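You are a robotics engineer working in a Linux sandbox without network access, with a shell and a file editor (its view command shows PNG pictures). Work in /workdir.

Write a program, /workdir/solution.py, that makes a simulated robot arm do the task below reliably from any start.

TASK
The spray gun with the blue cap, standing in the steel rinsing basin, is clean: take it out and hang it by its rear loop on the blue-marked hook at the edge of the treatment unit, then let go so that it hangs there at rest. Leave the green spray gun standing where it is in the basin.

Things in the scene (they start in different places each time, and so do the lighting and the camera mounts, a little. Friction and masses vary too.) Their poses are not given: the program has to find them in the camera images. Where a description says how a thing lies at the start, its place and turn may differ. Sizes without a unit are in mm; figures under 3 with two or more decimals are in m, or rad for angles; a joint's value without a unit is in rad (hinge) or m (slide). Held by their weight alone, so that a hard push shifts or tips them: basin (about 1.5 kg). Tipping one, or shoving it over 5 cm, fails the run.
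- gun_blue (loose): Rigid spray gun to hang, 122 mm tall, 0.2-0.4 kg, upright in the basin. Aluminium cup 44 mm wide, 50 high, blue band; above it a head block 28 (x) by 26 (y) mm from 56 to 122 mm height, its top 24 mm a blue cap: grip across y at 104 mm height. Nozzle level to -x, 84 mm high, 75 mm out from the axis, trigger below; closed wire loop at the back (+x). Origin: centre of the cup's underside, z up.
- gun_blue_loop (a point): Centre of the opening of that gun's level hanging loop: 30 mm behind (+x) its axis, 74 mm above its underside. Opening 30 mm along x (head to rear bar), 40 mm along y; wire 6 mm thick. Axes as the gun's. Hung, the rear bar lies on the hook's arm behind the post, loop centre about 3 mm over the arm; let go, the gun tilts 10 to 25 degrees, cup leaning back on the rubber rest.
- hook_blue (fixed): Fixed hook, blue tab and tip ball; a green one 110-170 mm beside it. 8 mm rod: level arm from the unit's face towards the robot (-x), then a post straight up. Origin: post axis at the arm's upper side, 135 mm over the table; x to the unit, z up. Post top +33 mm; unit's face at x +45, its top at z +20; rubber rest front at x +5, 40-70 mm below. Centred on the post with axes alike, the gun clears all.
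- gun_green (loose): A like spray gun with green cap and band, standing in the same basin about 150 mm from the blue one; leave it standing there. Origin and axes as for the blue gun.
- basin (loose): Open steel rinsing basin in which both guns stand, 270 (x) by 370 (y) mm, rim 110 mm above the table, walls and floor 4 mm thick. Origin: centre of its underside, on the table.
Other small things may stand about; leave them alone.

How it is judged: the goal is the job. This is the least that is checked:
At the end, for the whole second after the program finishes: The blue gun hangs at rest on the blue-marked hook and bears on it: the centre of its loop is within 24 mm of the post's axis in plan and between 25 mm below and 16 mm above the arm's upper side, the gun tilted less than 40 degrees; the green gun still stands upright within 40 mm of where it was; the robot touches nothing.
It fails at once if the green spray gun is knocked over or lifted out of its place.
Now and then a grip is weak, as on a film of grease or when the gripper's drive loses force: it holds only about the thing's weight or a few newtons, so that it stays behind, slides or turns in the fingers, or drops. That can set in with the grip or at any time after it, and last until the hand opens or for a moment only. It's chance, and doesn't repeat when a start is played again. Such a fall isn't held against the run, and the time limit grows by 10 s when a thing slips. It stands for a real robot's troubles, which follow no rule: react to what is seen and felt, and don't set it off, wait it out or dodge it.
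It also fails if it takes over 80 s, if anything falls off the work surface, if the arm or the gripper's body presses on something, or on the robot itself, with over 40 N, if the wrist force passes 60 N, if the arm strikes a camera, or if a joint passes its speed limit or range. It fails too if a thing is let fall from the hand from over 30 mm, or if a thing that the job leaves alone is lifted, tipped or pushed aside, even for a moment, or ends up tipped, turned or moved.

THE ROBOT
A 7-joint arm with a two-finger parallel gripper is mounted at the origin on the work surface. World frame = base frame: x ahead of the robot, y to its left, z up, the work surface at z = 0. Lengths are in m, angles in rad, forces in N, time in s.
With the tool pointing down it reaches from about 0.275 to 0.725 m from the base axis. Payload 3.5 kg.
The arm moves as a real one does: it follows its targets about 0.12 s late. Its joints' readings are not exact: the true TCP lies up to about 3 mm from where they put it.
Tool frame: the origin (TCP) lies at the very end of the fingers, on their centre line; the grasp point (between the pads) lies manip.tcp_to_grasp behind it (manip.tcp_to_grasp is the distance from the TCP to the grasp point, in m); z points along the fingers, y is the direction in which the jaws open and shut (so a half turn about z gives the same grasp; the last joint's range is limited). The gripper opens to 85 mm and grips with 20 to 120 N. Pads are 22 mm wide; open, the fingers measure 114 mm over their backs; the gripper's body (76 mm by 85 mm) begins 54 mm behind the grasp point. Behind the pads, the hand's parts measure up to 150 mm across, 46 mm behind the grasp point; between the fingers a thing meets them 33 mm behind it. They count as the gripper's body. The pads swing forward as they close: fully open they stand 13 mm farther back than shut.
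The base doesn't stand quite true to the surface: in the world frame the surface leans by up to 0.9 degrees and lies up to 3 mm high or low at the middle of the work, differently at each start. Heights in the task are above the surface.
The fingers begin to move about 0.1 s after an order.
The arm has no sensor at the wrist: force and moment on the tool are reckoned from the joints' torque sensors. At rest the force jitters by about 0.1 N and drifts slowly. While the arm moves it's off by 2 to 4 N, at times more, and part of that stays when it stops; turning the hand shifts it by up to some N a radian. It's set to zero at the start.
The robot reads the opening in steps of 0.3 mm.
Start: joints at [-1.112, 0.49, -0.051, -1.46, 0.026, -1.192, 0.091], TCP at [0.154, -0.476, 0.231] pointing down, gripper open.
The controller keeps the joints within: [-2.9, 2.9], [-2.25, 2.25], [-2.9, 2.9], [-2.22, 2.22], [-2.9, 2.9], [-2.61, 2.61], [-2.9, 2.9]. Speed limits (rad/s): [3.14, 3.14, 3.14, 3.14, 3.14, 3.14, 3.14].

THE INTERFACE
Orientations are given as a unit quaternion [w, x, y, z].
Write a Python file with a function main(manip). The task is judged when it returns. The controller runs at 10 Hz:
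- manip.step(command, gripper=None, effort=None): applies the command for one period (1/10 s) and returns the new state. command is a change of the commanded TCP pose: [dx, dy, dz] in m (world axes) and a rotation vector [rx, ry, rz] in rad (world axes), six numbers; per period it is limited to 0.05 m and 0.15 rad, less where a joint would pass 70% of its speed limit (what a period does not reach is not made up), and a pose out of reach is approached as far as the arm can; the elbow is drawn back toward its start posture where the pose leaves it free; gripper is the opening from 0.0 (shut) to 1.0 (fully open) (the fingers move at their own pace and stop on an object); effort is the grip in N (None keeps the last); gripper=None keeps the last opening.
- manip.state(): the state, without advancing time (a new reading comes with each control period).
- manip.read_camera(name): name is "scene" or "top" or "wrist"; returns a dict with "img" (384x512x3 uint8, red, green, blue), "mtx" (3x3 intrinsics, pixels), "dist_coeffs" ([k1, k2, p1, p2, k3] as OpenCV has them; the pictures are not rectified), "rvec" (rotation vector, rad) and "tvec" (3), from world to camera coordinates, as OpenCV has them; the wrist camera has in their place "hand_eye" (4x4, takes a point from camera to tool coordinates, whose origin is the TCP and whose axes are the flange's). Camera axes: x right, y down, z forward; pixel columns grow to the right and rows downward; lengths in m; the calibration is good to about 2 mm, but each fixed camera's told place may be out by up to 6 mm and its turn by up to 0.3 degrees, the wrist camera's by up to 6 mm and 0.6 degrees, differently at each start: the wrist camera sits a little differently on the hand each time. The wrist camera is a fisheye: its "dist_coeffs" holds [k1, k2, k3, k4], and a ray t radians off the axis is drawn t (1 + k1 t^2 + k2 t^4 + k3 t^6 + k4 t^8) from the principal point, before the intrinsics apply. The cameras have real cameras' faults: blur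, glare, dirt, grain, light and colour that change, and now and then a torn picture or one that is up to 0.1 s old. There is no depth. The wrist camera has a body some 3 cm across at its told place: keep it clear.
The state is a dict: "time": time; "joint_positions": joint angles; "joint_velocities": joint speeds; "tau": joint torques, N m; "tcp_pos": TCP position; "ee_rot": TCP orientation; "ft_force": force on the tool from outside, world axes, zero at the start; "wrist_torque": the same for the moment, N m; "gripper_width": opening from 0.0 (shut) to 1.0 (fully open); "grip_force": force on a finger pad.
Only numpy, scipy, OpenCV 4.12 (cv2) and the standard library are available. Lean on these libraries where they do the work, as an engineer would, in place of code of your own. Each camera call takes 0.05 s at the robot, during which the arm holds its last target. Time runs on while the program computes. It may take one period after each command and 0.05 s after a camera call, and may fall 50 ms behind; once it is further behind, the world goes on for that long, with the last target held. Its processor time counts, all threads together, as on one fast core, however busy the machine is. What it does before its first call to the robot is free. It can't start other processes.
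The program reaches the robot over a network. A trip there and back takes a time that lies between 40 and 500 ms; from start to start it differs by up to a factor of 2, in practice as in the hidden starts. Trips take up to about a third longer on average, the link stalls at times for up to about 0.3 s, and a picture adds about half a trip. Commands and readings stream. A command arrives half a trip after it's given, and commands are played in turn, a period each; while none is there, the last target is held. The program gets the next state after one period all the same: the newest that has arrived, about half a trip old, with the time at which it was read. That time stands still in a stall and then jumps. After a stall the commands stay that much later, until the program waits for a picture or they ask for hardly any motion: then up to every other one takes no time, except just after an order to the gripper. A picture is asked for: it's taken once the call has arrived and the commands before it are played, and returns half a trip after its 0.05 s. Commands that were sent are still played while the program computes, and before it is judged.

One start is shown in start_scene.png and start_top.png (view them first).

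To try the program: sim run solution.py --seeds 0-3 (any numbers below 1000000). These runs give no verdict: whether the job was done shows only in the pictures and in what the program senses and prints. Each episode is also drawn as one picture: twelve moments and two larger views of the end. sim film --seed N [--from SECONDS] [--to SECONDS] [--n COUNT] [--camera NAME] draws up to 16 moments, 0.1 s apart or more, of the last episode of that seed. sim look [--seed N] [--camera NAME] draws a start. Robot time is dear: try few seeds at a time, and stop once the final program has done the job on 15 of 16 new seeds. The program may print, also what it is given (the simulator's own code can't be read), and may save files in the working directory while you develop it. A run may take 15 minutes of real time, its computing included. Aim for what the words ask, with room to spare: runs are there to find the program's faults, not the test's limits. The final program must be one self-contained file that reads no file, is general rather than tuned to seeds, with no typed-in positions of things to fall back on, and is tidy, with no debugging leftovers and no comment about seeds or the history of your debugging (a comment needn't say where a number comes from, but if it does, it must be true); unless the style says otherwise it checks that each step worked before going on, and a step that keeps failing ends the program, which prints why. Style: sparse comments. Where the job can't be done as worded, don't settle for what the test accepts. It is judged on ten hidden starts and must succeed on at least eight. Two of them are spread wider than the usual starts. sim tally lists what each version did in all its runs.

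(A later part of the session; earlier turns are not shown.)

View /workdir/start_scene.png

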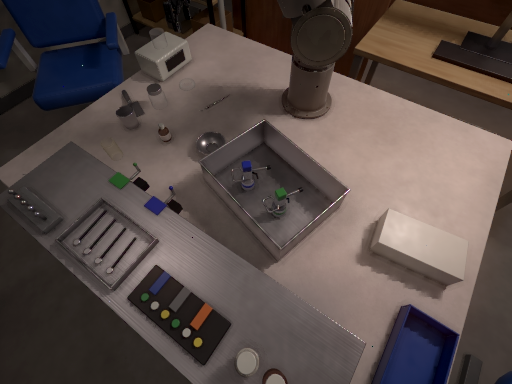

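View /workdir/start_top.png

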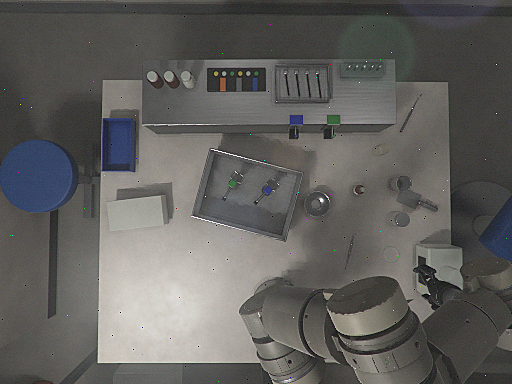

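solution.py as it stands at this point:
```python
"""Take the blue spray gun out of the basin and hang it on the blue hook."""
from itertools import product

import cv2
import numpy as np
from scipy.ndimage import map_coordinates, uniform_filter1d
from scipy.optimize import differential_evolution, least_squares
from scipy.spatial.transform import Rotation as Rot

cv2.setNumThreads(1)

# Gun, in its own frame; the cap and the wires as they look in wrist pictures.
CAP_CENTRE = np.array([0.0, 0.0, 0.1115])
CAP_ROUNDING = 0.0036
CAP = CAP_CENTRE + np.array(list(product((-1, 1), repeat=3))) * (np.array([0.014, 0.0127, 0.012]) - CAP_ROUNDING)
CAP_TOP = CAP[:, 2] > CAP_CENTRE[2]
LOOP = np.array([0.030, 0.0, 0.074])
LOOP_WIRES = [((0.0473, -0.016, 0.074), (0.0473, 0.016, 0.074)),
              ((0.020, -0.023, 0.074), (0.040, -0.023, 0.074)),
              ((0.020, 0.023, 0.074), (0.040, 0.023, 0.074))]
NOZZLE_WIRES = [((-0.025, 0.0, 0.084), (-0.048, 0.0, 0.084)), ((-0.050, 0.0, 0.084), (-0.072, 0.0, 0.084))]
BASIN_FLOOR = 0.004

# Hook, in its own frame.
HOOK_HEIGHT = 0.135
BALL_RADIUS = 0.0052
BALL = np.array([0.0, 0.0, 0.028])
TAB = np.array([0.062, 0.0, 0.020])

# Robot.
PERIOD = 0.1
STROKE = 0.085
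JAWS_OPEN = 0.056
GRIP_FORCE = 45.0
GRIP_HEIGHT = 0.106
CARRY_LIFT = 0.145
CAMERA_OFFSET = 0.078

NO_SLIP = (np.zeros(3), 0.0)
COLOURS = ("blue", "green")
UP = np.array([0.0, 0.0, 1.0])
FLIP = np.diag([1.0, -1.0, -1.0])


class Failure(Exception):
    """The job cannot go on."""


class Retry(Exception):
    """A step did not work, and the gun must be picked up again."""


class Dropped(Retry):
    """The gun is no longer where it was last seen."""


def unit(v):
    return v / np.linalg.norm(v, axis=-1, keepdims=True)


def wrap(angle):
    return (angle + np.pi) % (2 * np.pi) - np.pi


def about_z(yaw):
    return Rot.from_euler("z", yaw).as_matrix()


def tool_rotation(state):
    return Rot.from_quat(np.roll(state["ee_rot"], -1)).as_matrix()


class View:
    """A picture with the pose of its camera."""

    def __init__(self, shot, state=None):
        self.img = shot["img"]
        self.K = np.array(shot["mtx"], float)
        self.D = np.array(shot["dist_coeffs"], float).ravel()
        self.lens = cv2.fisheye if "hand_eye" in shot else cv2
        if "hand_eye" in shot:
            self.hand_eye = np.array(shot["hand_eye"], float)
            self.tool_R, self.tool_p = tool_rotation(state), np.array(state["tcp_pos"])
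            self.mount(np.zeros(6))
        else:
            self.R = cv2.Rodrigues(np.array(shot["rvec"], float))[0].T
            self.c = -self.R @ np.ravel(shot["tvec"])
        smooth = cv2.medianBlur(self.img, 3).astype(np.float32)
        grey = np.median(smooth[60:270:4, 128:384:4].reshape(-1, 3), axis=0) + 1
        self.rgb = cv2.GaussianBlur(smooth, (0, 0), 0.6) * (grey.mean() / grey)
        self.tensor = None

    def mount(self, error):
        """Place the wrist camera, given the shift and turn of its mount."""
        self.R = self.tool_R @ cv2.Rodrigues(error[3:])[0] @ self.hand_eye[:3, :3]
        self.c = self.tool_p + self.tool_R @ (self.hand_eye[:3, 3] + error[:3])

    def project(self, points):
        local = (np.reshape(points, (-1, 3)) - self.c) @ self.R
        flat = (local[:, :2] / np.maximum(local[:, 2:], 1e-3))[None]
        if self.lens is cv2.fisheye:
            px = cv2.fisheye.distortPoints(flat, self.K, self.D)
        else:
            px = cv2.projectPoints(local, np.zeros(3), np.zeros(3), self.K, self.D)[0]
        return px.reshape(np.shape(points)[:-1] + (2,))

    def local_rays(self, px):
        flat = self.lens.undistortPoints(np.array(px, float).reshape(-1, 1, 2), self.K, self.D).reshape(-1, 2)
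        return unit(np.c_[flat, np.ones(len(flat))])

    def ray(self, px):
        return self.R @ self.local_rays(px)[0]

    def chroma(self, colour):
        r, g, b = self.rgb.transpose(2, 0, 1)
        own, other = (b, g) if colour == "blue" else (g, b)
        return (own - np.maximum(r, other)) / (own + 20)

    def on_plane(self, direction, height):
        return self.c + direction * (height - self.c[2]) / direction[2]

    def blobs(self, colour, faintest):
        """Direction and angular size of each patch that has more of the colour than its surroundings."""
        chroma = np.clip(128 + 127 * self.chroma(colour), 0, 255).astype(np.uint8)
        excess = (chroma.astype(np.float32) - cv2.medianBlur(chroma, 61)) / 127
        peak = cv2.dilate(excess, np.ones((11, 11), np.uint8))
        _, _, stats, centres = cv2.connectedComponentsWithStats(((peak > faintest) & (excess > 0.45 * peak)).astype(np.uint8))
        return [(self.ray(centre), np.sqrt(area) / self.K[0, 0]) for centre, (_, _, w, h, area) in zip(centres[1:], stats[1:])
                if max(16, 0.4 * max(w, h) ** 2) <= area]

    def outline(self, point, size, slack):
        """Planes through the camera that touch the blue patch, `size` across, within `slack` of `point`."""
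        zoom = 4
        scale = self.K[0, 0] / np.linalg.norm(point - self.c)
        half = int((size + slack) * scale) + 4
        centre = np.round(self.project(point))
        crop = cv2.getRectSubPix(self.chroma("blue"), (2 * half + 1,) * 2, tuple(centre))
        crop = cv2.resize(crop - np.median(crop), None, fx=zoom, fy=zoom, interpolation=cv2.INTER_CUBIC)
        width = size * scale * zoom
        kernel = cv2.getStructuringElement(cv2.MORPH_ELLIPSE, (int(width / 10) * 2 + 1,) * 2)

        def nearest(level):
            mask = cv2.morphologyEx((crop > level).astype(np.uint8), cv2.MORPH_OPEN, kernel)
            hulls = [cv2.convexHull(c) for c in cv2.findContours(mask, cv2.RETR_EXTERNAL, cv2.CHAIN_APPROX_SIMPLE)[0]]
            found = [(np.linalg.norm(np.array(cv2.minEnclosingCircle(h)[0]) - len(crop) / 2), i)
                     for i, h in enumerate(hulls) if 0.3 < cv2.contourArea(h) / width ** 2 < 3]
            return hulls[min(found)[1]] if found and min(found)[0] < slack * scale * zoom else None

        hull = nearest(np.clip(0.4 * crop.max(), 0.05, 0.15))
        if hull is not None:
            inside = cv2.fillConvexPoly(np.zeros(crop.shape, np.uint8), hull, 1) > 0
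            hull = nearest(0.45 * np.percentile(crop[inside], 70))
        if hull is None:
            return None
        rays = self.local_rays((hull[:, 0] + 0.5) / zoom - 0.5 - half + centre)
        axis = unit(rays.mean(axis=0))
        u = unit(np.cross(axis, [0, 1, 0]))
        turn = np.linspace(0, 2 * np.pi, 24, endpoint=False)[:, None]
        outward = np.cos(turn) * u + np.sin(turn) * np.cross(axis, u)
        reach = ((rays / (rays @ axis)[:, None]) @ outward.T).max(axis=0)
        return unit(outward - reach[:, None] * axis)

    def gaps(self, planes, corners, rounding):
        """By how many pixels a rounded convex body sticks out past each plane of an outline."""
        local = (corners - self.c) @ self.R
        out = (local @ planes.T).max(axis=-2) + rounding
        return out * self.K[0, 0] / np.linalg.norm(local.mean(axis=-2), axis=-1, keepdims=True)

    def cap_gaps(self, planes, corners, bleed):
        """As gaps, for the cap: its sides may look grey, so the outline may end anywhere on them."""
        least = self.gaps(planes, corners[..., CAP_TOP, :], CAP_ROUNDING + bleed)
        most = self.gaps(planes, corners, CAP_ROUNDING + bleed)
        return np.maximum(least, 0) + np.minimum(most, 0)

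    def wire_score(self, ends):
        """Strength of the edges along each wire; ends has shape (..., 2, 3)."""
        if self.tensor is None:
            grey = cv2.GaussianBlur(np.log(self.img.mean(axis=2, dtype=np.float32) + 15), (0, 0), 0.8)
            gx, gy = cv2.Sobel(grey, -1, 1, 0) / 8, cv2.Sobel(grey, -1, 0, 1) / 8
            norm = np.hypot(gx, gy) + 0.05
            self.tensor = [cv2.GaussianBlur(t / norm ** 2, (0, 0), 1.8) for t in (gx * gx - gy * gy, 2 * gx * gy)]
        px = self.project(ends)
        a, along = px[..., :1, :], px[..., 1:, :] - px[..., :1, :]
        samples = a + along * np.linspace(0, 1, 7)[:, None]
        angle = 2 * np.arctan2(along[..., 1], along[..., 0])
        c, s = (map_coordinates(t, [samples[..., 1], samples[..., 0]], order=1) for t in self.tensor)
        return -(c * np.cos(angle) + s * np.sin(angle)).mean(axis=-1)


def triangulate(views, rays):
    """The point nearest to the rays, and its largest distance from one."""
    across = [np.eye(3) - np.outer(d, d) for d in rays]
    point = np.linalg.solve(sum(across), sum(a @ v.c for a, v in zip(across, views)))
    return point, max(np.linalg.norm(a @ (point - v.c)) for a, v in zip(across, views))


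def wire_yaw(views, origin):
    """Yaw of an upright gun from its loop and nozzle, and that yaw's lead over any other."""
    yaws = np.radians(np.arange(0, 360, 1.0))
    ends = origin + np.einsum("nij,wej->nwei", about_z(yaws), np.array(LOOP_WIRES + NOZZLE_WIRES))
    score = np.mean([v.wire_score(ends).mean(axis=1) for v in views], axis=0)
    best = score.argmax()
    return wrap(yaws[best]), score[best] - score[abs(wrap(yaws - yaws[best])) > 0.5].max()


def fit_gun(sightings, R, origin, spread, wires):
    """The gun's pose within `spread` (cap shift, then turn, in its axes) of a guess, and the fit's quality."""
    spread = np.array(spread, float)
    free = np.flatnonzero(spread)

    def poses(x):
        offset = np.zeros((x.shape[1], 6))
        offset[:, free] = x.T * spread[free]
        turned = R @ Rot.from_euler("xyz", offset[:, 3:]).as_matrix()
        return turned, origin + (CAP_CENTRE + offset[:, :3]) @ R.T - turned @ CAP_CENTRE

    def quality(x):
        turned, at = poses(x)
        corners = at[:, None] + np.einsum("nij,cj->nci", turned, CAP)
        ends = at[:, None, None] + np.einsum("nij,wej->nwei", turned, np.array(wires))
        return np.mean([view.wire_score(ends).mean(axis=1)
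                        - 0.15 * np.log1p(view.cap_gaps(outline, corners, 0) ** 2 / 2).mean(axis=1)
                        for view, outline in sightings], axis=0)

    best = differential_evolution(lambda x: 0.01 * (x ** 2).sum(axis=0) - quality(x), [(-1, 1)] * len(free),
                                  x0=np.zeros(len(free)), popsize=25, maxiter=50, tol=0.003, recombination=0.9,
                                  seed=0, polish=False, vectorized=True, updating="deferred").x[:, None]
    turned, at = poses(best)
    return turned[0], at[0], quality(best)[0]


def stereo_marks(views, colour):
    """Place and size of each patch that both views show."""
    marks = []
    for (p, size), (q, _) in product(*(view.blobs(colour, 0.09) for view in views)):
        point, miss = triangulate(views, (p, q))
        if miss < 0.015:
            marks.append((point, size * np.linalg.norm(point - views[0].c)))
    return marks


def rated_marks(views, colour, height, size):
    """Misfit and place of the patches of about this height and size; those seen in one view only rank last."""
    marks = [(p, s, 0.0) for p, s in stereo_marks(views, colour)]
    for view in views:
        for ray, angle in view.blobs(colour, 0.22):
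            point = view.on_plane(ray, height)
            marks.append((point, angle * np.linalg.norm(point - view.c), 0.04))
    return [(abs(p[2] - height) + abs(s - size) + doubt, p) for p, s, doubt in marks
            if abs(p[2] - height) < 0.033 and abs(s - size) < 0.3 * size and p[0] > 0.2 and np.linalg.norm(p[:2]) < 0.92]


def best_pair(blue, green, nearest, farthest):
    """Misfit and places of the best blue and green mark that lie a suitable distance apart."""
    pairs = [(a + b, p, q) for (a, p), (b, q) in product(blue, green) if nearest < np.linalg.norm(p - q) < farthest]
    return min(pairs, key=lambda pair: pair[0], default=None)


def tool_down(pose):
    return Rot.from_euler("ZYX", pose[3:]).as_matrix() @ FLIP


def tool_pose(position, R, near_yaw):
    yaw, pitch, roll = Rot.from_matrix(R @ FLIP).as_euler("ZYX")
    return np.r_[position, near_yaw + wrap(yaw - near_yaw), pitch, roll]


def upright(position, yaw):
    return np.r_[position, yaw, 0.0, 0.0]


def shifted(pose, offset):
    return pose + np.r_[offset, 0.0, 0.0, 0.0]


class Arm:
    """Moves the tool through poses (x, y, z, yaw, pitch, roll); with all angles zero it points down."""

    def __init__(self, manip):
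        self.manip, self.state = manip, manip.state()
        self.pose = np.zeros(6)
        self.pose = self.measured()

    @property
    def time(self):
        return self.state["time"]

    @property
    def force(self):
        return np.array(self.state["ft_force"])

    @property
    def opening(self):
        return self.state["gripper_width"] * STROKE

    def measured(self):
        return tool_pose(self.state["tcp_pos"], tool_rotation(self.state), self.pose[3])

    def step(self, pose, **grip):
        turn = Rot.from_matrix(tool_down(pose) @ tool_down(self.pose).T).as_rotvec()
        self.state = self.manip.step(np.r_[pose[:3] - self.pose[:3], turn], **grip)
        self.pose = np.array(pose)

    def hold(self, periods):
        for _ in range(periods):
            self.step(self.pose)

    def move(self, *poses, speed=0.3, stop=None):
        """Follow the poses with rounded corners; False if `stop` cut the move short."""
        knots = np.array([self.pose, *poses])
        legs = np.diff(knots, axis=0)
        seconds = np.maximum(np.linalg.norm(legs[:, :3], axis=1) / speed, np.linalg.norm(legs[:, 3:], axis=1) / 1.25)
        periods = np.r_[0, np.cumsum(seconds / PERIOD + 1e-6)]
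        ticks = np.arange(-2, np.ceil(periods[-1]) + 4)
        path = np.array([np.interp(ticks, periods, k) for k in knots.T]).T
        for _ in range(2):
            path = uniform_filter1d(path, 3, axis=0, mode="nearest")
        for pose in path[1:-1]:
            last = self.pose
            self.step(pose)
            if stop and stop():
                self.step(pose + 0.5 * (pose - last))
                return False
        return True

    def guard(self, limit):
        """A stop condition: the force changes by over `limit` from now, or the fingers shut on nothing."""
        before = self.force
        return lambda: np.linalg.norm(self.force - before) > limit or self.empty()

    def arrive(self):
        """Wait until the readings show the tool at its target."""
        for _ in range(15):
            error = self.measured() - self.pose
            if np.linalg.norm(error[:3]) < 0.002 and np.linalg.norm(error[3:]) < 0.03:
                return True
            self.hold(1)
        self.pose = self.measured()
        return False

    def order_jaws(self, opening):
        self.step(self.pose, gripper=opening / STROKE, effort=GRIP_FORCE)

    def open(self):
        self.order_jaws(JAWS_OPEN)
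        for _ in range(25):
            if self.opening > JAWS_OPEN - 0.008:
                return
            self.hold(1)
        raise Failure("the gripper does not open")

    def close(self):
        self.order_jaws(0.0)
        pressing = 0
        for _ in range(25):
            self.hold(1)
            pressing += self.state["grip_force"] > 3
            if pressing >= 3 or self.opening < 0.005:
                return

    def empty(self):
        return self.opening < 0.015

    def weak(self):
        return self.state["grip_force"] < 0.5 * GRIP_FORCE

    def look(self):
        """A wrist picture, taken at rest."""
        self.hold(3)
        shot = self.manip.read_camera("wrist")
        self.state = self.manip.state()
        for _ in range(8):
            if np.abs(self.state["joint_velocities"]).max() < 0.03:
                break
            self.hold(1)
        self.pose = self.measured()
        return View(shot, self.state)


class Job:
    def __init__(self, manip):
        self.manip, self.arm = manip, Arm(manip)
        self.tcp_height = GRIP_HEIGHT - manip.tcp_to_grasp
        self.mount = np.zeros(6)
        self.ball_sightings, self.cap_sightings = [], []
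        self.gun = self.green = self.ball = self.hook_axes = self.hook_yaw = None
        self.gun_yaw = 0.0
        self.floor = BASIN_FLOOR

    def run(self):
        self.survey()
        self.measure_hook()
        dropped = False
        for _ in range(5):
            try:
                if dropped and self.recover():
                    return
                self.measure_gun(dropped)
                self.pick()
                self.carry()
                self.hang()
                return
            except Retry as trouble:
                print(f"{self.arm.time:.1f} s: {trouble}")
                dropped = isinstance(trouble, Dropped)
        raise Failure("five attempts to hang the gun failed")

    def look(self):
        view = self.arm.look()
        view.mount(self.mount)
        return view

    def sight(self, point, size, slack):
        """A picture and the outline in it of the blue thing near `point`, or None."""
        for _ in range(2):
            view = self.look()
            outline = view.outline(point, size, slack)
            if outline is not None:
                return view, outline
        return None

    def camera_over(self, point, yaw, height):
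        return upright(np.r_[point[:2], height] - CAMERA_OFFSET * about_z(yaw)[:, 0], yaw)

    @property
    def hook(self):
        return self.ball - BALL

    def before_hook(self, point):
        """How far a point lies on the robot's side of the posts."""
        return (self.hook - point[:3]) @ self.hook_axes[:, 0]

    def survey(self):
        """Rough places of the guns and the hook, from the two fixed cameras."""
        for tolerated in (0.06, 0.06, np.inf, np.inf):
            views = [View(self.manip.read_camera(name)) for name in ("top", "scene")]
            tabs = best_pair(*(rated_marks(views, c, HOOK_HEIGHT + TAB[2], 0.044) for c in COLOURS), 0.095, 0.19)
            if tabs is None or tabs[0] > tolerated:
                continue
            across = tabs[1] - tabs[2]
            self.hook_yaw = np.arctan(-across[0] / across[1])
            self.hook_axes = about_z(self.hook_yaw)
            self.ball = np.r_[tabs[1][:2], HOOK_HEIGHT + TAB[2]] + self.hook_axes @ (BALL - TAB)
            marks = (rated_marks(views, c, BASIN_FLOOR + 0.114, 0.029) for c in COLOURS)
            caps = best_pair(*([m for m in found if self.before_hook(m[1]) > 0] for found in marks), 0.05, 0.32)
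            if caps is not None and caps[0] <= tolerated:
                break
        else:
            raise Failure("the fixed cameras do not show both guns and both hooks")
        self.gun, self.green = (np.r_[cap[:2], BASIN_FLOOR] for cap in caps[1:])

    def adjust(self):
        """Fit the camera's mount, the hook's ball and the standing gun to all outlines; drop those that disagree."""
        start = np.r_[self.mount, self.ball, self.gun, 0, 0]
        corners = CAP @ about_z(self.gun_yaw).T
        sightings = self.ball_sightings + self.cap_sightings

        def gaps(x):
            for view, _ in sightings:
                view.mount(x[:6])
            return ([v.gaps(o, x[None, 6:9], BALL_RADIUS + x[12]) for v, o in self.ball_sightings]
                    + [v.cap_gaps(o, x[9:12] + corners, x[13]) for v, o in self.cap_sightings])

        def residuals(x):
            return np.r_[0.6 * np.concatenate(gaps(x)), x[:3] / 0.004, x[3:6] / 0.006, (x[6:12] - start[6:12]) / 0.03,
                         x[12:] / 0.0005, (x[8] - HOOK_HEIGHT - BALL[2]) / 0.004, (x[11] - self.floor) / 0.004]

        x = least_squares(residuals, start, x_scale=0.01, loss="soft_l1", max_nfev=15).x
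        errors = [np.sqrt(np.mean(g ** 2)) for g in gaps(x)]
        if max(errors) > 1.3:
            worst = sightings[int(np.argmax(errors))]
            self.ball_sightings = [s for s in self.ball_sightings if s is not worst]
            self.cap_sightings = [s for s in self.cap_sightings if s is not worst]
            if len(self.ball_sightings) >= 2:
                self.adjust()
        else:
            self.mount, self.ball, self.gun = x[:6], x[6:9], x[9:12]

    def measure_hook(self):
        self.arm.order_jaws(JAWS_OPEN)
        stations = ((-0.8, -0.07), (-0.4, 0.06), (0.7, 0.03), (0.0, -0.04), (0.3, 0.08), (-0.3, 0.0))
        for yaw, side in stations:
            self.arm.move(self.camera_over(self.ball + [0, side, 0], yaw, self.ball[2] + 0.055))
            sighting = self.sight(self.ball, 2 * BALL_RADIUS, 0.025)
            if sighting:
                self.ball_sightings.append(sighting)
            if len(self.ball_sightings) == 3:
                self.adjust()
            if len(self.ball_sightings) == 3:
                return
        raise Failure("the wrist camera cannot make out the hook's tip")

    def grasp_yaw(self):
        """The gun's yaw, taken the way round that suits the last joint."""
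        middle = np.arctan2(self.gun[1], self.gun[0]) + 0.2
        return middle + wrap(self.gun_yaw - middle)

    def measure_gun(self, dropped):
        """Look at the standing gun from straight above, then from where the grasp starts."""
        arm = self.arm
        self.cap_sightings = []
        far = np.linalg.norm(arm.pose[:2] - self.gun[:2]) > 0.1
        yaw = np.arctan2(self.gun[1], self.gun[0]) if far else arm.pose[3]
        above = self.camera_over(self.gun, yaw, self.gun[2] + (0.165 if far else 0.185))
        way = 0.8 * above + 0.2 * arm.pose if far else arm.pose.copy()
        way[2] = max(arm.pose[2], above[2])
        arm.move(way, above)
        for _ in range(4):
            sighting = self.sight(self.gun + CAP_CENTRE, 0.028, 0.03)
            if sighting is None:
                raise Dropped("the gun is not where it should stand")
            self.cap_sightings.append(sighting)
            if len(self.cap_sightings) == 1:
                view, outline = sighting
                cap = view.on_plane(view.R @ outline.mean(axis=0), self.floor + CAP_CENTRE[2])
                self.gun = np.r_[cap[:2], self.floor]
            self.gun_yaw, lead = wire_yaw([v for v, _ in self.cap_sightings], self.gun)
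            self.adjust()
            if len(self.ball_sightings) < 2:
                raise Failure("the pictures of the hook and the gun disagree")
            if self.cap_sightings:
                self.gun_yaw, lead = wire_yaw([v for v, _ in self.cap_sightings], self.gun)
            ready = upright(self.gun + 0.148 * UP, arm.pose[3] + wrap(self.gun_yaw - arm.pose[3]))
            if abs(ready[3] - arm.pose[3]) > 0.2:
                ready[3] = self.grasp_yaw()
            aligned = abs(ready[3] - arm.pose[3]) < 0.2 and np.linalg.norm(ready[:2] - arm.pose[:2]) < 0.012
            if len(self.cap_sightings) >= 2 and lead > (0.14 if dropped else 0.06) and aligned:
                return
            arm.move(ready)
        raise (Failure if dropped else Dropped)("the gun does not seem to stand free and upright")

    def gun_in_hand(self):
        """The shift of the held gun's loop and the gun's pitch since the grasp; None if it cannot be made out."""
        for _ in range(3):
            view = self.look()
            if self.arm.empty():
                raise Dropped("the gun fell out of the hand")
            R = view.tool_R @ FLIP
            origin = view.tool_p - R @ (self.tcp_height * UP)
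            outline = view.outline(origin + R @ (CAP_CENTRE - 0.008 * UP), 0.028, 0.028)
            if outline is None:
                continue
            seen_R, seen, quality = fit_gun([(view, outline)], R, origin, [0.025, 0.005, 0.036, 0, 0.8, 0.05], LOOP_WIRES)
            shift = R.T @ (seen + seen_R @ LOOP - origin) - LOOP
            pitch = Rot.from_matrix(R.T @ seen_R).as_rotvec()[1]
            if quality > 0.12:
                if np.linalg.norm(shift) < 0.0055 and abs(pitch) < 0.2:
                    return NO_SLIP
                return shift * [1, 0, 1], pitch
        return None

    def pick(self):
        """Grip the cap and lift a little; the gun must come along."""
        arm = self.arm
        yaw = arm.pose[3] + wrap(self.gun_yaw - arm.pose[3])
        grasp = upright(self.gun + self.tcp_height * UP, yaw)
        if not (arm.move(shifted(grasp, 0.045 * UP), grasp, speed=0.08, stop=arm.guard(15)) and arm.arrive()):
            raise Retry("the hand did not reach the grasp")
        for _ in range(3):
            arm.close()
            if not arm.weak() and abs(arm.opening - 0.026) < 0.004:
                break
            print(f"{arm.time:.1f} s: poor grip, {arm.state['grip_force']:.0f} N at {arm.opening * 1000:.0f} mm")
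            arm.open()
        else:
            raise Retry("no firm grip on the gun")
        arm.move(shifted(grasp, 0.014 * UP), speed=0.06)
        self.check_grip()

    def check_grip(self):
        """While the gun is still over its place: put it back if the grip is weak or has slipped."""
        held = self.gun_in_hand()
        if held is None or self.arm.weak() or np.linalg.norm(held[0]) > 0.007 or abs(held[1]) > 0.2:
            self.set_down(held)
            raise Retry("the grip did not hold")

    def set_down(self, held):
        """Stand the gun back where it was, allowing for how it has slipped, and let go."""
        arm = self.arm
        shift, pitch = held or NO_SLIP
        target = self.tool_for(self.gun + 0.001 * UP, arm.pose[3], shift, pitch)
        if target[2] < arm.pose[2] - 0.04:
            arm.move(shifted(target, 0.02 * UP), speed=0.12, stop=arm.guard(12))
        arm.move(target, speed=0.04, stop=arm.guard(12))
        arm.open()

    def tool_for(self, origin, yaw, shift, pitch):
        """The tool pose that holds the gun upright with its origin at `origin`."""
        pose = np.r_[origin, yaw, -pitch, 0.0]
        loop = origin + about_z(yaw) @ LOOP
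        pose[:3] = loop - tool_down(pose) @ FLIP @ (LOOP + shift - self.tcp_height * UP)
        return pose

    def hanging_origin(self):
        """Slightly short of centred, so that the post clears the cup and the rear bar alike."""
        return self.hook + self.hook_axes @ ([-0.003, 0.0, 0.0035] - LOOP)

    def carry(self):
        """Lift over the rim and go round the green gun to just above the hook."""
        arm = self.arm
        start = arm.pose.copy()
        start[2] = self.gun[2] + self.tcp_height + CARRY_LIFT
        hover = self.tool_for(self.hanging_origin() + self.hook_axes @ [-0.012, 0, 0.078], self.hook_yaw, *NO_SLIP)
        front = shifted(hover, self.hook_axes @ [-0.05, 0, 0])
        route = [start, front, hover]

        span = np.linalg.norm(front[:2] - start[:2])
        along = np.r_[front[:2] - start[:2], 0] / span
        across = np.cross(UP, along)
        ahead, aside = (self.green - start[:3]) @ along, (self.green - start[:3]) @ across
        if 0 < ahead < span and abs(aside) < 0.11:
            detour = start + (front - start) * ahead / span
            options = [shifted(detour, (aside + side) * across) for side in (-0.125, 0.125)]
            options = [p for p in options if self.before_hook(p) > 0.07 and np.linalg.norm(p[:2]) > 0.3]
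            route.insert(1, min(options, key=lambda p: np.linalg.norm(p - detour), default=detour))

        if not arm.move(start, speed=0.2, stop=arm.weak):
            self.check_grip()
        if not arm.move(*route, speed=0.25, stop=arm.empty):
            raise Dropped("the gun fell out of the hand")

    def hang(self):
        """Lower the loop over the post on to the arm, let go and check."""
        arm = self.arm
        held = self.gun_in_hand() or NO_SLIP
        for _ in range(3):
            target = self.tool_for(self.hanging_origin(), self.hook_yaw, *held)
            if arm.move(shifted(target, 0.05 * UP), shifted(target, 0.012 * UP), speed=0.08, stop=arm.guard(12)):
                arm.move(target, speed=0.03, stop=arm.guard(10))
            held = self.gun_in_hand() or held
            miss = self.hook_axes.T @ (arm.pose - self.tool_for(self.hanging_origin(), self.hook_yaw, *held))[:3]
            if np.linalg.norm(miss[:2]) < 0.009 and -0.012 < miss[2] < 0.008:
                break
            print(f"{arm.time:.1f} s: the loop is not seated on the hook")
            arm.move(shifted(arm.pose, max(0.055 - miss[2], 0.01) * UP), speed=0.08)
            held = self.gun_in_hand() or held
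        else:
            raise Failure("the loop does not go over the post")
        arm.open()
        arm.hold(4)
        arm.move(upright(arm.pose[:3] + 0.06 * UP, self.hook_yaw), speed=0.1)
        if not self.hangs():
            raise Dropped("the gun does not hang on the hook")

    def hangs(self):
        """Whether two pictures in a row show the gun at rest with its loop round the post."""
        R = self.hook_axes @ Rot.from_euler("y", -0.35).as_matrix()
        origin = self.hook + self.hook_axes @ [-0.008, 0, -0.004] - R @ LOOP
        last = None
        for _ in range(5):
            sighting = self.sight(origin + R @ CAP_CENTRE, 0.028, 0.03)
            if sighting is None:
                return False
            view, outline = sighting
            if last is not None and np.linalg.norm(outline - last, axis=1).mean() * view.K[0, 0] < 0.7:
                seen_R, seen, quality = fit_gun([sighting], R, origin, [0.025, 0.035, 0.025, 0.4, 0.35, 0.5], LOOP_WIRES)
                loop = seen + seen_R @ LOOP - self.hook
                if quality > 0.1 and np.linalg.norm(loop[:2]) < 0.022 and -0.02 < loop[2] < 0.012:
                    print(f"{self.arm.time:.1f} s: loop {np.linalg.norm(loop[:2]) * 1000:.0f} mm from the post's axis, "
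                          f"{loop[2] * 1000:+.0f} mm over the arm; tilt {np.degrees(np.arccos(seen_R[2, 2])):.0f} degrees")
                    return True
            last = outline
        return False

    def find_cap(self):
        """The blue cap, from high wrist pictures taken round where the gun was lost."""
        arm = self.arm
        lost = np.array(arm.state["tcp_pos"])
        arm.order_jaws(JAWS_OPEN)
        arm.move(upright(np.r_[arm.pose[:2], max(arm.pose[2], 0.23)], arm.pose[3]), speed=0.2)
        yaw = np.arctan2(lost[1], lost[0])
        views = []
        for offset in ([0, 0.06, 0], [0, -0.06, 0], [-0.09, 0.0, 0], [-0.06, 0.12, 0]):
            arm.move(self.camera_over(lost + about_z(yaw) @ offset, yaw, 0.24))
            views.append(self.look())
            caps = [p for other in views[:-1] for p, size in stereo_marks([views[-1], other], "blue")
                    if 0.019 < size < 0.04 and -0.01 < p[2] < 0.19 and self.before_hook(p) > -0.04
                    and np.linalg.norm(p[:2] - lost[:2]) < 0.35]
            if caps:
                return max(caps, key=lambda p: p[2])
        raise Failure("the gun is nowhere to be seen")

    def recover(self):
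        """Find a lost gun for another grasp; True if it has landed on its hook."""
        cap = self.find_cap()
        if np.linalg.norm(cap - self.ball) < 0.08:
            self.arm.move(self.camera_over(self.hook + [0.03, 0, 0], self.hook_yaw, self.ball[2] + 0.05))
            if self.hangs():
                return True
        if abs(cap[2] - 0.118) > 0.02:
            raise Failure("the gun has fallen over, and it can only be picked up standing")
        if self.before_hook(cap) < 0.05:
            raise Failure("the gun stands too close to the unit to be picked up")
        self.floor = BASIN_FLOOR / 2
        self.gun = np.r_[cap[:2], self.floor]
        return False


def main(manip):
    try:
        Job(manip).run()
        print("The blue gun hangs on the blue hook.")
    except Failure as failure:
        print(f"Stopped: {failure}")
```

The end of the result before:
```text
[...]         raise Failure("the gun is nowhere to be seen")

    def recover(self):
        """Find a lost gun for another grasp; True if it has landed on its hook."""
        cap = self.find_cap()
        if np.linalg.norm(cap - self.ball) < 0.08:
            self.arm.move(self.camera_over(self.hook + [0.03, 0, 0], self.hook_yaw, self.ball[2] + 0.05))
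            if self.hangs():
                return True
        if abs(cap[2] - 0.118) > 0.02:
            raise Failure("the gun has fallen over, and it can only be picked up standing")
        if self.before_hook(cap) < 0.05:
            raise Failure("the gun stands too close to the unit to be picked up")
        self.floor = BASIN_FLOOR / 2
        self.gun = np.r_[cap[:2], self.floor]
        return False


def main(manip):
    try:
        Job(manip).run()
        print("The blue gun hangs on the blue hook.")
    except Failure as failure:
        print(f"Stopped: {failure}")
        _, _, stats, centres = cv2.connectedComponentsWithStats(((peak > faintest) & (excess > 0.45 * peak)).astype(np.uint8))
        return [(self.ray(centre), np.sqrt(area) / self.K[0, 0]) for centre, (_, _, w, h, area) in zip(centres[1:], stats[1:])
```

```bash
cd /workdir; python3 - <<'E'
s=open('solution.py').read()
def rep(a,b):
    global s
    assert a in s,a
    s=s.replace(a,b)
rep('''        if self.lens is cv2.fisheye:
            px = cv2.fisheye.distortPoints(flat, self.K, self.D)
        else:
            px = cv2.projectPoints(local, np.zeros(3), np.zeros(3), self.K, self.D)[0]
        return px.reshape(''','''        return cv2.fisheye.distortPoints(flat, self.K, self.D).reshape(''')
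rep('''    def project(self, points):
''','''    def project(self, points):
        """Pixels of world points in a wrist picture."""
''')
rep('''        _, _, stats, centres = cv2.connectedComponentsWithStats(((peak > faintest) & (excess > 0.45 * peak)).astype(np.uint8))
        return [(self.ray(centre), np.sqrt(area) / self.K[0, 0]) for centre, (_, _, w, h, area) in zip(centres[1:], stats[1:])
                if max(16, 0.4 * max(w, h) ** 2) <= area]''','''        mask = (peak > faintest) & (excess > 0.45 * peak)
        _, _, stats, centres = cv2.connectedComponentsWithStats(mask.astype(np.uint8))
        return [(self.ray(centre), np.sqrt(area) / self.K[0, 0])
                for centre, (_, _, w, h, area) in zip(centres[1:], stats[1:]) if area >= max(16, 0.4 * max(w, h) ** 2)]''')
rep("def fit_gun(sightings, R, origin, spread, wires):","def fit_gun(view, outline, R, origin, spread):")
rep('''np.array(wires))
        return np.mean([view.wire_score(ends).mean(axis=1)
                        - 0.15 * np.log1p(view.cap_gaps(outline, corners, 0) ** 2 / 2).mean(axis=1)
                        for view, outline in sightings], axis=0)
''','''np.array(LOOP_WIRES))
        cap_misfit = np.log1p(view.cap_gaps(outline, corners, 0) ** 2 / 2).mean(axis=1)
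        return view.wire_score(ends).mean(axis=1) - 0.15 * cap_misfit
''')
rep("fit_gun([(view, outline)], R, origin, [0.025, 0.005, 0.036, 0, 0.8, 0.05], LOOP_WIRES)","fit_gun(view, outline, R, origin, [0.025, 0.005, 0.036, 0, 0.8, 0.05])")
rep("fit_gun([sighting], R, origin, [0.025, 0.035, 0.025, 0.4, 0.35, 0.5], LOOP_WIRES)","fit_gun(view, outline, R, origin, [0.025, 0.035, 0.025, 0.4, 0.35, 0.5])")
rep("self.gun_yaw, lead = wire_yaw([v for v, _ in self.cap_sightings], self.gun)\n            self.adjust()","self.gun_yaw, lead = wire_yaw([v for v, _ in self.cap_sightings], self.gun)\n            self.adjust()")
open('solution.py','w').write(s)
E
cat > skew.py <<'E'

def _pick(self):
    arm=self.arm; yaw = arm.pose[3] + wrap(self.gun_yaw - arm.pose[3])
    g=np.r_[0,0,0,yaw,PITCH,0.]; g[:3]=self.gun+(GRIP_HEIGHT+.013)*UP+tool_down(g)[:,2]*self.manip.tcp_to_grasp
    arm.move(shifted(g,.04*UP),g,speed=.08); arm.arrive(); arm.close()
Job.pick=_pick
_g=Job.gun_in_hand
def _gih(self):
    h=_g(self); print('held',h,self.arm.force); return h
Job.gun_in_hand=_gih
E
for a in "29 0.35" "30 -0.35"; do set -- $a; (cat solution.py skew.py; echo PITCH=$2) > run.py; sim run run.py --seeds $1; done
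```

```text
seed 29: ran (34.76 s, 0.17 s of it while the program computed)
  peaks (forces smoothed over 0.04 s; joint_speed as a share of its limit): {'wrist_N': 9.24, 'joint_speed': 0.45}
  printed:
    held (array([ 0.00719591, -0.        , -0.00885875]), np.float64(-0.20950910234567843)) [-9.51126988  0.69566178 -4.55303753]
    held (array([ 0.00716022, -0.        , -0.00897265]), np.float64(-0.1471152010819037)) [-3.44394754  1.09504618 -2.23151812]
    23.6 s: the loop is not seated on the hook
    held (array([ 0.00795774, -0.        , -0.00773143]), np.float64(-0.19093508364106582)) [-4.97021525  0.93705816 -4.10823595]
    held (array([ 0.0065924 ,  0.        , -0.00949985]), np.float64(-0.17653129783295884)) [-3.52373563  2.81974825 -0.38091514]
    33.2 s: loop 9 mm from the post's axis, -4 mm over the arm; tilt 26 degrees
    The blue gun hangs on the blue hook.
seed 29 drawn, picture: /workdir/pics/film_32_29.png
1 run
seed 30: ran (28.09 s, 0.24 s of it while the program computed)
  peaks (forces smoothed over 0.04 s; joint_speed as a share of its limit): {'wrist_N': 5.61, 'joint_speed': 0.44}
  printed:
    held (array([-0.01661131,  0.        , -0.02545   ]), np.float64(0.28353770273541307)) [-2.78954404 -0.94095345 -3.57081328]
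    held (array([-0.01784902,  0.        , -0.02412122]), np.float64(0.3338859004720097)) [-0.80591916 -0.70927391 -3.01372598]
    26.5 s: loop 7 mm from the post's axis, -5 mm over the arm; tilt 19 degrees
    The blue gun hangs on the blue hook.
seed 30 drawn, picture: /workdir/pics/film_33_30.png
1 run
```

```bash
cd /workdir; sim run solution.py --seeds 100-107; sim run solution.py --seeds 108-115; sim tally | tail -3
```

```text
seed 100: ran (33.25 s, 0.66 s of it while the program computed)
  peaks (forces smoothed over 0.04 s; joint_speed as a share of its limit): {'wrist_N': 5.34, 'joint_speed': 0.44}
  printed:
    31.7 s: loop 9 mm from the post's axis, -0 mm over the arm; tilt 27 degrees
    The blue gun hangs on the blue hook.
seed 101: ran (33.98 s, 0.19 s of it while the program computed)
  peaks (forces smoothed over 0.04 s; joint_speed as a share of its limit): {'wrist_N': 11.73, 'joint_speed': 0.43}
  printed:
    32.4 s: loop 10 mm from the post's axis, -5 mm over the arm; tilt 22 degrees
    The blue gun hangs on the blue hook.
seed 102: ran (31.42 s, 0.22 s of it while the program computed)
  peaks (forces smoothed over 0.04 s; joint_speed as a share of its limit): {'wrist_N': 5.03, 'joint_speed': 0.43}
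  printed:
    29.9 s: loop 11 mm from the post's axis, -7 mm over the arm; tilt 21 degrees
    The blue gun hangs on the blue hook.
seed 103: ran (42.45 s, 0.3 s of it while the program computed)
  peaks (forces smoothed over 0.04 s; joint_speed as a share of its limit): {'wrist_N': 6.37, 'joint_speed': 0.44}
  printed:
    20.4 s: the grip did not hold
    40.9 s: loop 10 mm from the post's axis, -5 mm over the arm; tilt 21 degrees
    The blue gun hangs on the blue hook.
seed 104: ran (35.05 s, 0.34 s of it while the program computed)
  peaks (forces smoothed over 0.04 s; joint_speed as a share of its limit): {'wrist_N': 4.91, 'joint_speed': 0.44}
  printed:
    33.5 s: loop 9 mm from the post's axis, -2 mm over the arm; tilt 23 degrees
    The blue gun hangs on the blue hook.
seed 105: ran (30.24 s, 0.35 s of it while the program computed)
  peaks (forces smoothed over 0.04 s; joint_speed as a share of its limit): {'wrist_N': 5.31, 'joint_speed': 0.45}
  printed:
    28.7 s: loop 11 mm from the post's axis, -8 mm over the arm; tilt 19 degrees
    The blue gun hangs on the blue hook.
seed 106: ran (31.02 s, 0.33 s of it while the program computed)
  peaks (forces smoothed over 0.04 s; joint_speed as a share of its limit): {'wrist_N': 5.85, 'joint_speed': 0.44}
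  printed:
    29.5 s: loop 11 mm from the post's axis, -8 mm over the arm; tilt 20 degrees
    The blue gun hangs on the blue hook.
seed 107: ran (30.31 s, 0.22 s of it while the program computed)
  peaks (forces smoothed over 0.04 s; joint_speed as a share of its limit): {'wrist_N': 6.12, 'joint_speed': 0.43}
  printed:
    28.8 s: loop 10 mm from the post's axis, -6 mm over the arm; tilt 21 degrees
    The blue gun hangs on the blue hook.
seed 100 drawn, picture: /workdir/pics/film_41_100.png
seed 101 drawn, picture: /workdir/pics/film_41_101.png
seed 102 drawn, picture: /workdir/pics/film_41_102.png
seed 103 drawn, picture: /workdir/pics/film_41_103.png
seed 104 drawn, picture: /workdir/pics/film_41_104.png
seed 105 drawn, picture: /workdir/pics/film_41_105.png
seed 106 drawn, picture: /workdir/pics/film_41_106.png
seed 107 drawn, picture: /workdir/pics/film_41_107.png
8 run
seed 108: ran (31.46 s, 0.26 s of it while the program computed)
  peaks (forces smoothed over 0.04 s; joint_speed as a share of its limit): {'wrist_N': 5.58, 'joint_speed': 0.48}
  printed:
    29.9 s: loop 11 mm from the post's axis, -9 mm over the arm; tilt 17 degrees
    The blue gun hangs on the blue hook.
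seed 109: ran (30.14 s, 0.28 s of it while the program computed)
  peaks (forces smoothed over 0.04 s; joint_speed as a share of its limit): {'wrist_N': 5.96, 'joint_speed': 0.43}
  printed:
    28.6 s: loop 10 mm from the post's axis, -5 mm over the arm; tilt 21 degrees
    The blue gun hangs on the blue hook.
seed 110: ran (30.02 s, 0.33 s of it while the program computed)
  peaks (forces smoothed over 0.04 s; joint_speed as a share of its limit): {'wrist_N': 5.23, 'joint_speed': 0.44}
  printed:
    28.5 s: loop 9 mm from the post's axis, -4 mm over the arm; tilt 24 degrees
    The blue gun hangs on the blue hook.
seed 111: ran (29.98 s, 0.28 s of it while the program computed)
  peaks (forces smoothed over 0.04 s; joint_speed as a share of its limit): {'wrist_N': 5.55, 'joint_speed': 0.43}
  printed:
    28.5 s: loop 9 mm from the post's axis, -1 mm over the arm; tilt 24 degrees
    The blue gun hangs on the blue hook.
seed 112: ran (32.27 s, 0.28 s of it while the program computed)
  peaks (forces smoothed over 0.04 s; joint_speed as a share of its limit): {'wrist_N': 6.32, 'joint_speed': 0.5}
  printed:
    30.8 s: loop 11 mm from the post's axis, -7 mm over the arm; tilt 17 degrees
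    The blue gun hangs on the blue hook.
seed 113: ran (30.12 s, 0.26 s of it while the program computed)
  peaks (forces smoothed over 0.04 s; joint_speed as a share of its limit): {'wrist_N': 5.4, 'joint_speed': 0.43}
  printed:
    28.6 s: loop 11 mm from the post's axis, -6 mm over the arm; tilt 20 degrees
    The blue gun hangs on the blue hook.
seed 114: ran (29.31 s, 0.45 s of it while the program computed)
  peaks (forces smoothed over 0.04 s; joint_speed as a share of its limit): {'wrist_N': 5.57, 'joint_speed': 0.43}
  printed:
    27.8 s: loop 12 mm from the post's axis, -7 mm over the arm; tilt 18 degrees
    The blue gun hangs on the blue hook.
seed 115: ran (30.4 s, 0.36 s of it while the program computed)
  peaks (forces smoothed over 0.04 s; joint_speed as a share of its limit): {'wrist_N': 4.18, 'joint_speed': 0.48}
  printed:
    28.9 s: loop 10 mm from the post's axis, -6 mm over the arm; tilt 18 degrees
    The blue gun hangs on the blue hook.
seed 108 drawn, picture: /workdir/pics/film_49_108.png
seed 109 drawn, picture: /workdir/pics/film_49_109.png
seed 110 drawn, picture: /workdir/pics/film_49_110.png
seed 111 drawn, picture: /workdir/pics/film_49_111.png
seed 112 drawn, picture: /workdir/pics/film_49_112.png
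seed 113 drawn, picture: /workdir/pics/film_49_113.png
seed 114 drawn, picture: /workdir/pics/film_49_114.png
seed 115 drawn, picture: /workdir/pics/film_49_115.png
8 run
version 12, run.py: 1 runs, on seeds 29; peak wrist force 9 N, highest fall 3 mm, largest shift of a thing to be left alone 0 mm
version 13, run.py: 1 runs, on seeds 30; peak wrist force 6 N, highest fall 3 mm, largest shift of a thing to be left alone 0 mm
version 14, solution.py as it stands: 16 runs, on seeds 100-115; peak wrist force 12 N, highest fall 9 mm, largest shift of a thing to be left alone 0 mm
```

```bash
cd /workdir; python3 -c "
import cv2,glob,numpy as np
F=sorted(glob.glob('pics/film_4[19]_1*.png'),key=lambda f:f[-7:])
T=[]
for f in F:
    i=cv2.imread(f); a=i[820:980,200:400]; b=i[510:630,930:1140]
    T.append(np.hstack([cv2.resize(a,(225,180)),cv2.resize(b,(315,180))]))
    cv2.putText(T[-1],f[-7:-4],(3,15),0,.5,(0,255,255))
T+=[T[0]*0]*2
cv2.imwrite('m.png',np.vstack([np.hstack(T[i:i+3]) for i in range(0,18,3)]))"; sim tally; grep -n "DBG\|seed" solution.py
```

View /workdir/m.png

```text
versions 1-2: 8 runs
version 3, run.py: 1 runs, on seeds 2; peak wrist force 2 N, highest fall 0 mm, largest shift of a thing to be left alone 0 mm
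version 4, run.py: 2 runs, on seeds 2-3; peak wrist force 12 N, highest fall 3 mm, largest shift of a thing to be left alone 0 mm
version 5, run.py: 4 runs, on seeds 10-13; peak wrist force 7 N, highest fall 3 mm, largest shift of a thing to be left alone 0 mm
version 6, run.py: 8 runs, on seeds 11,14-20; peak wrist force 8 N, highest fall 4 mm, largest shift of a thing to be left alone 0 mm
version 7, run.py: 4 runs, on seeds 21-24; peak wrist force 7 N, highest fall 105 mm, largest shift of a thing to be left alone 154 mm
version 8, run25.py: 1 runs, on seeds 25; peak wrist force 8 N, highest fall 3 mm, largest shift of a thing to be left alone 0 mm
version 9, run26.py: 1 runs, on seeds 26; peak wrist force 46 N, highest fall 6 mm, largest shift of a thing to be left alone 0 mm
version 10, run27.py: 1 runs, on seeds 27; peak wrist force 62 N, highest fall 98 mm, largest shift of a thing to be left alone 1 mm
version 11, run28.py: 1 runs, on seeds 28; peak wrist force 4 N, highest fall 76 mm, largest shift of a thing to be left alone 0 mm
version 12, run.py: 1 runs, on seeds 29; peak wrist force 9 N, highest fall 3 mm, largest shift of a thing to be left alone 0 mm
version 13, run.py: 1 runs, on seeds 30; peak wrist force 6 N, highest fall 3 mm, largest shift of a thing to be left alone 0 mm
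version 14, solution.py as it stands: 16 runs, on seeds 100-115; peak wrist force 12 N, highest fall 9 mm, largest shift of a thing to be left alone 0 mm
224:                                  seed=0, polish=False, vectorized=True, updating="deferred").x[:, None]
```

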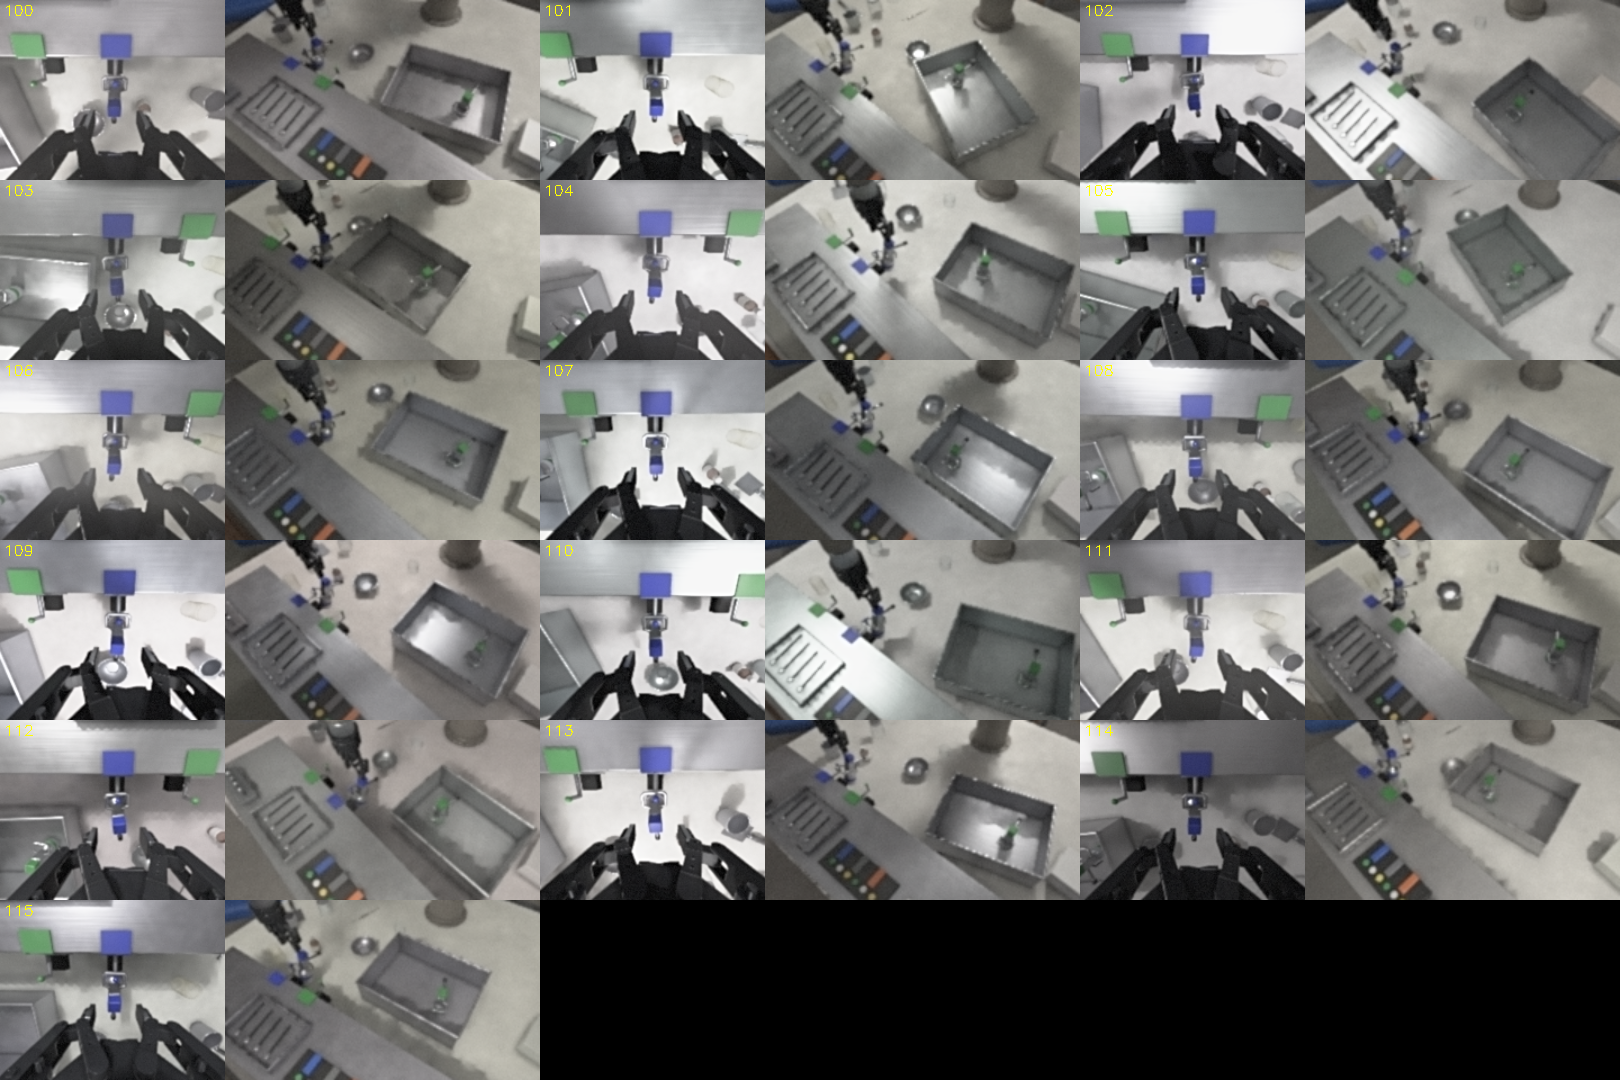

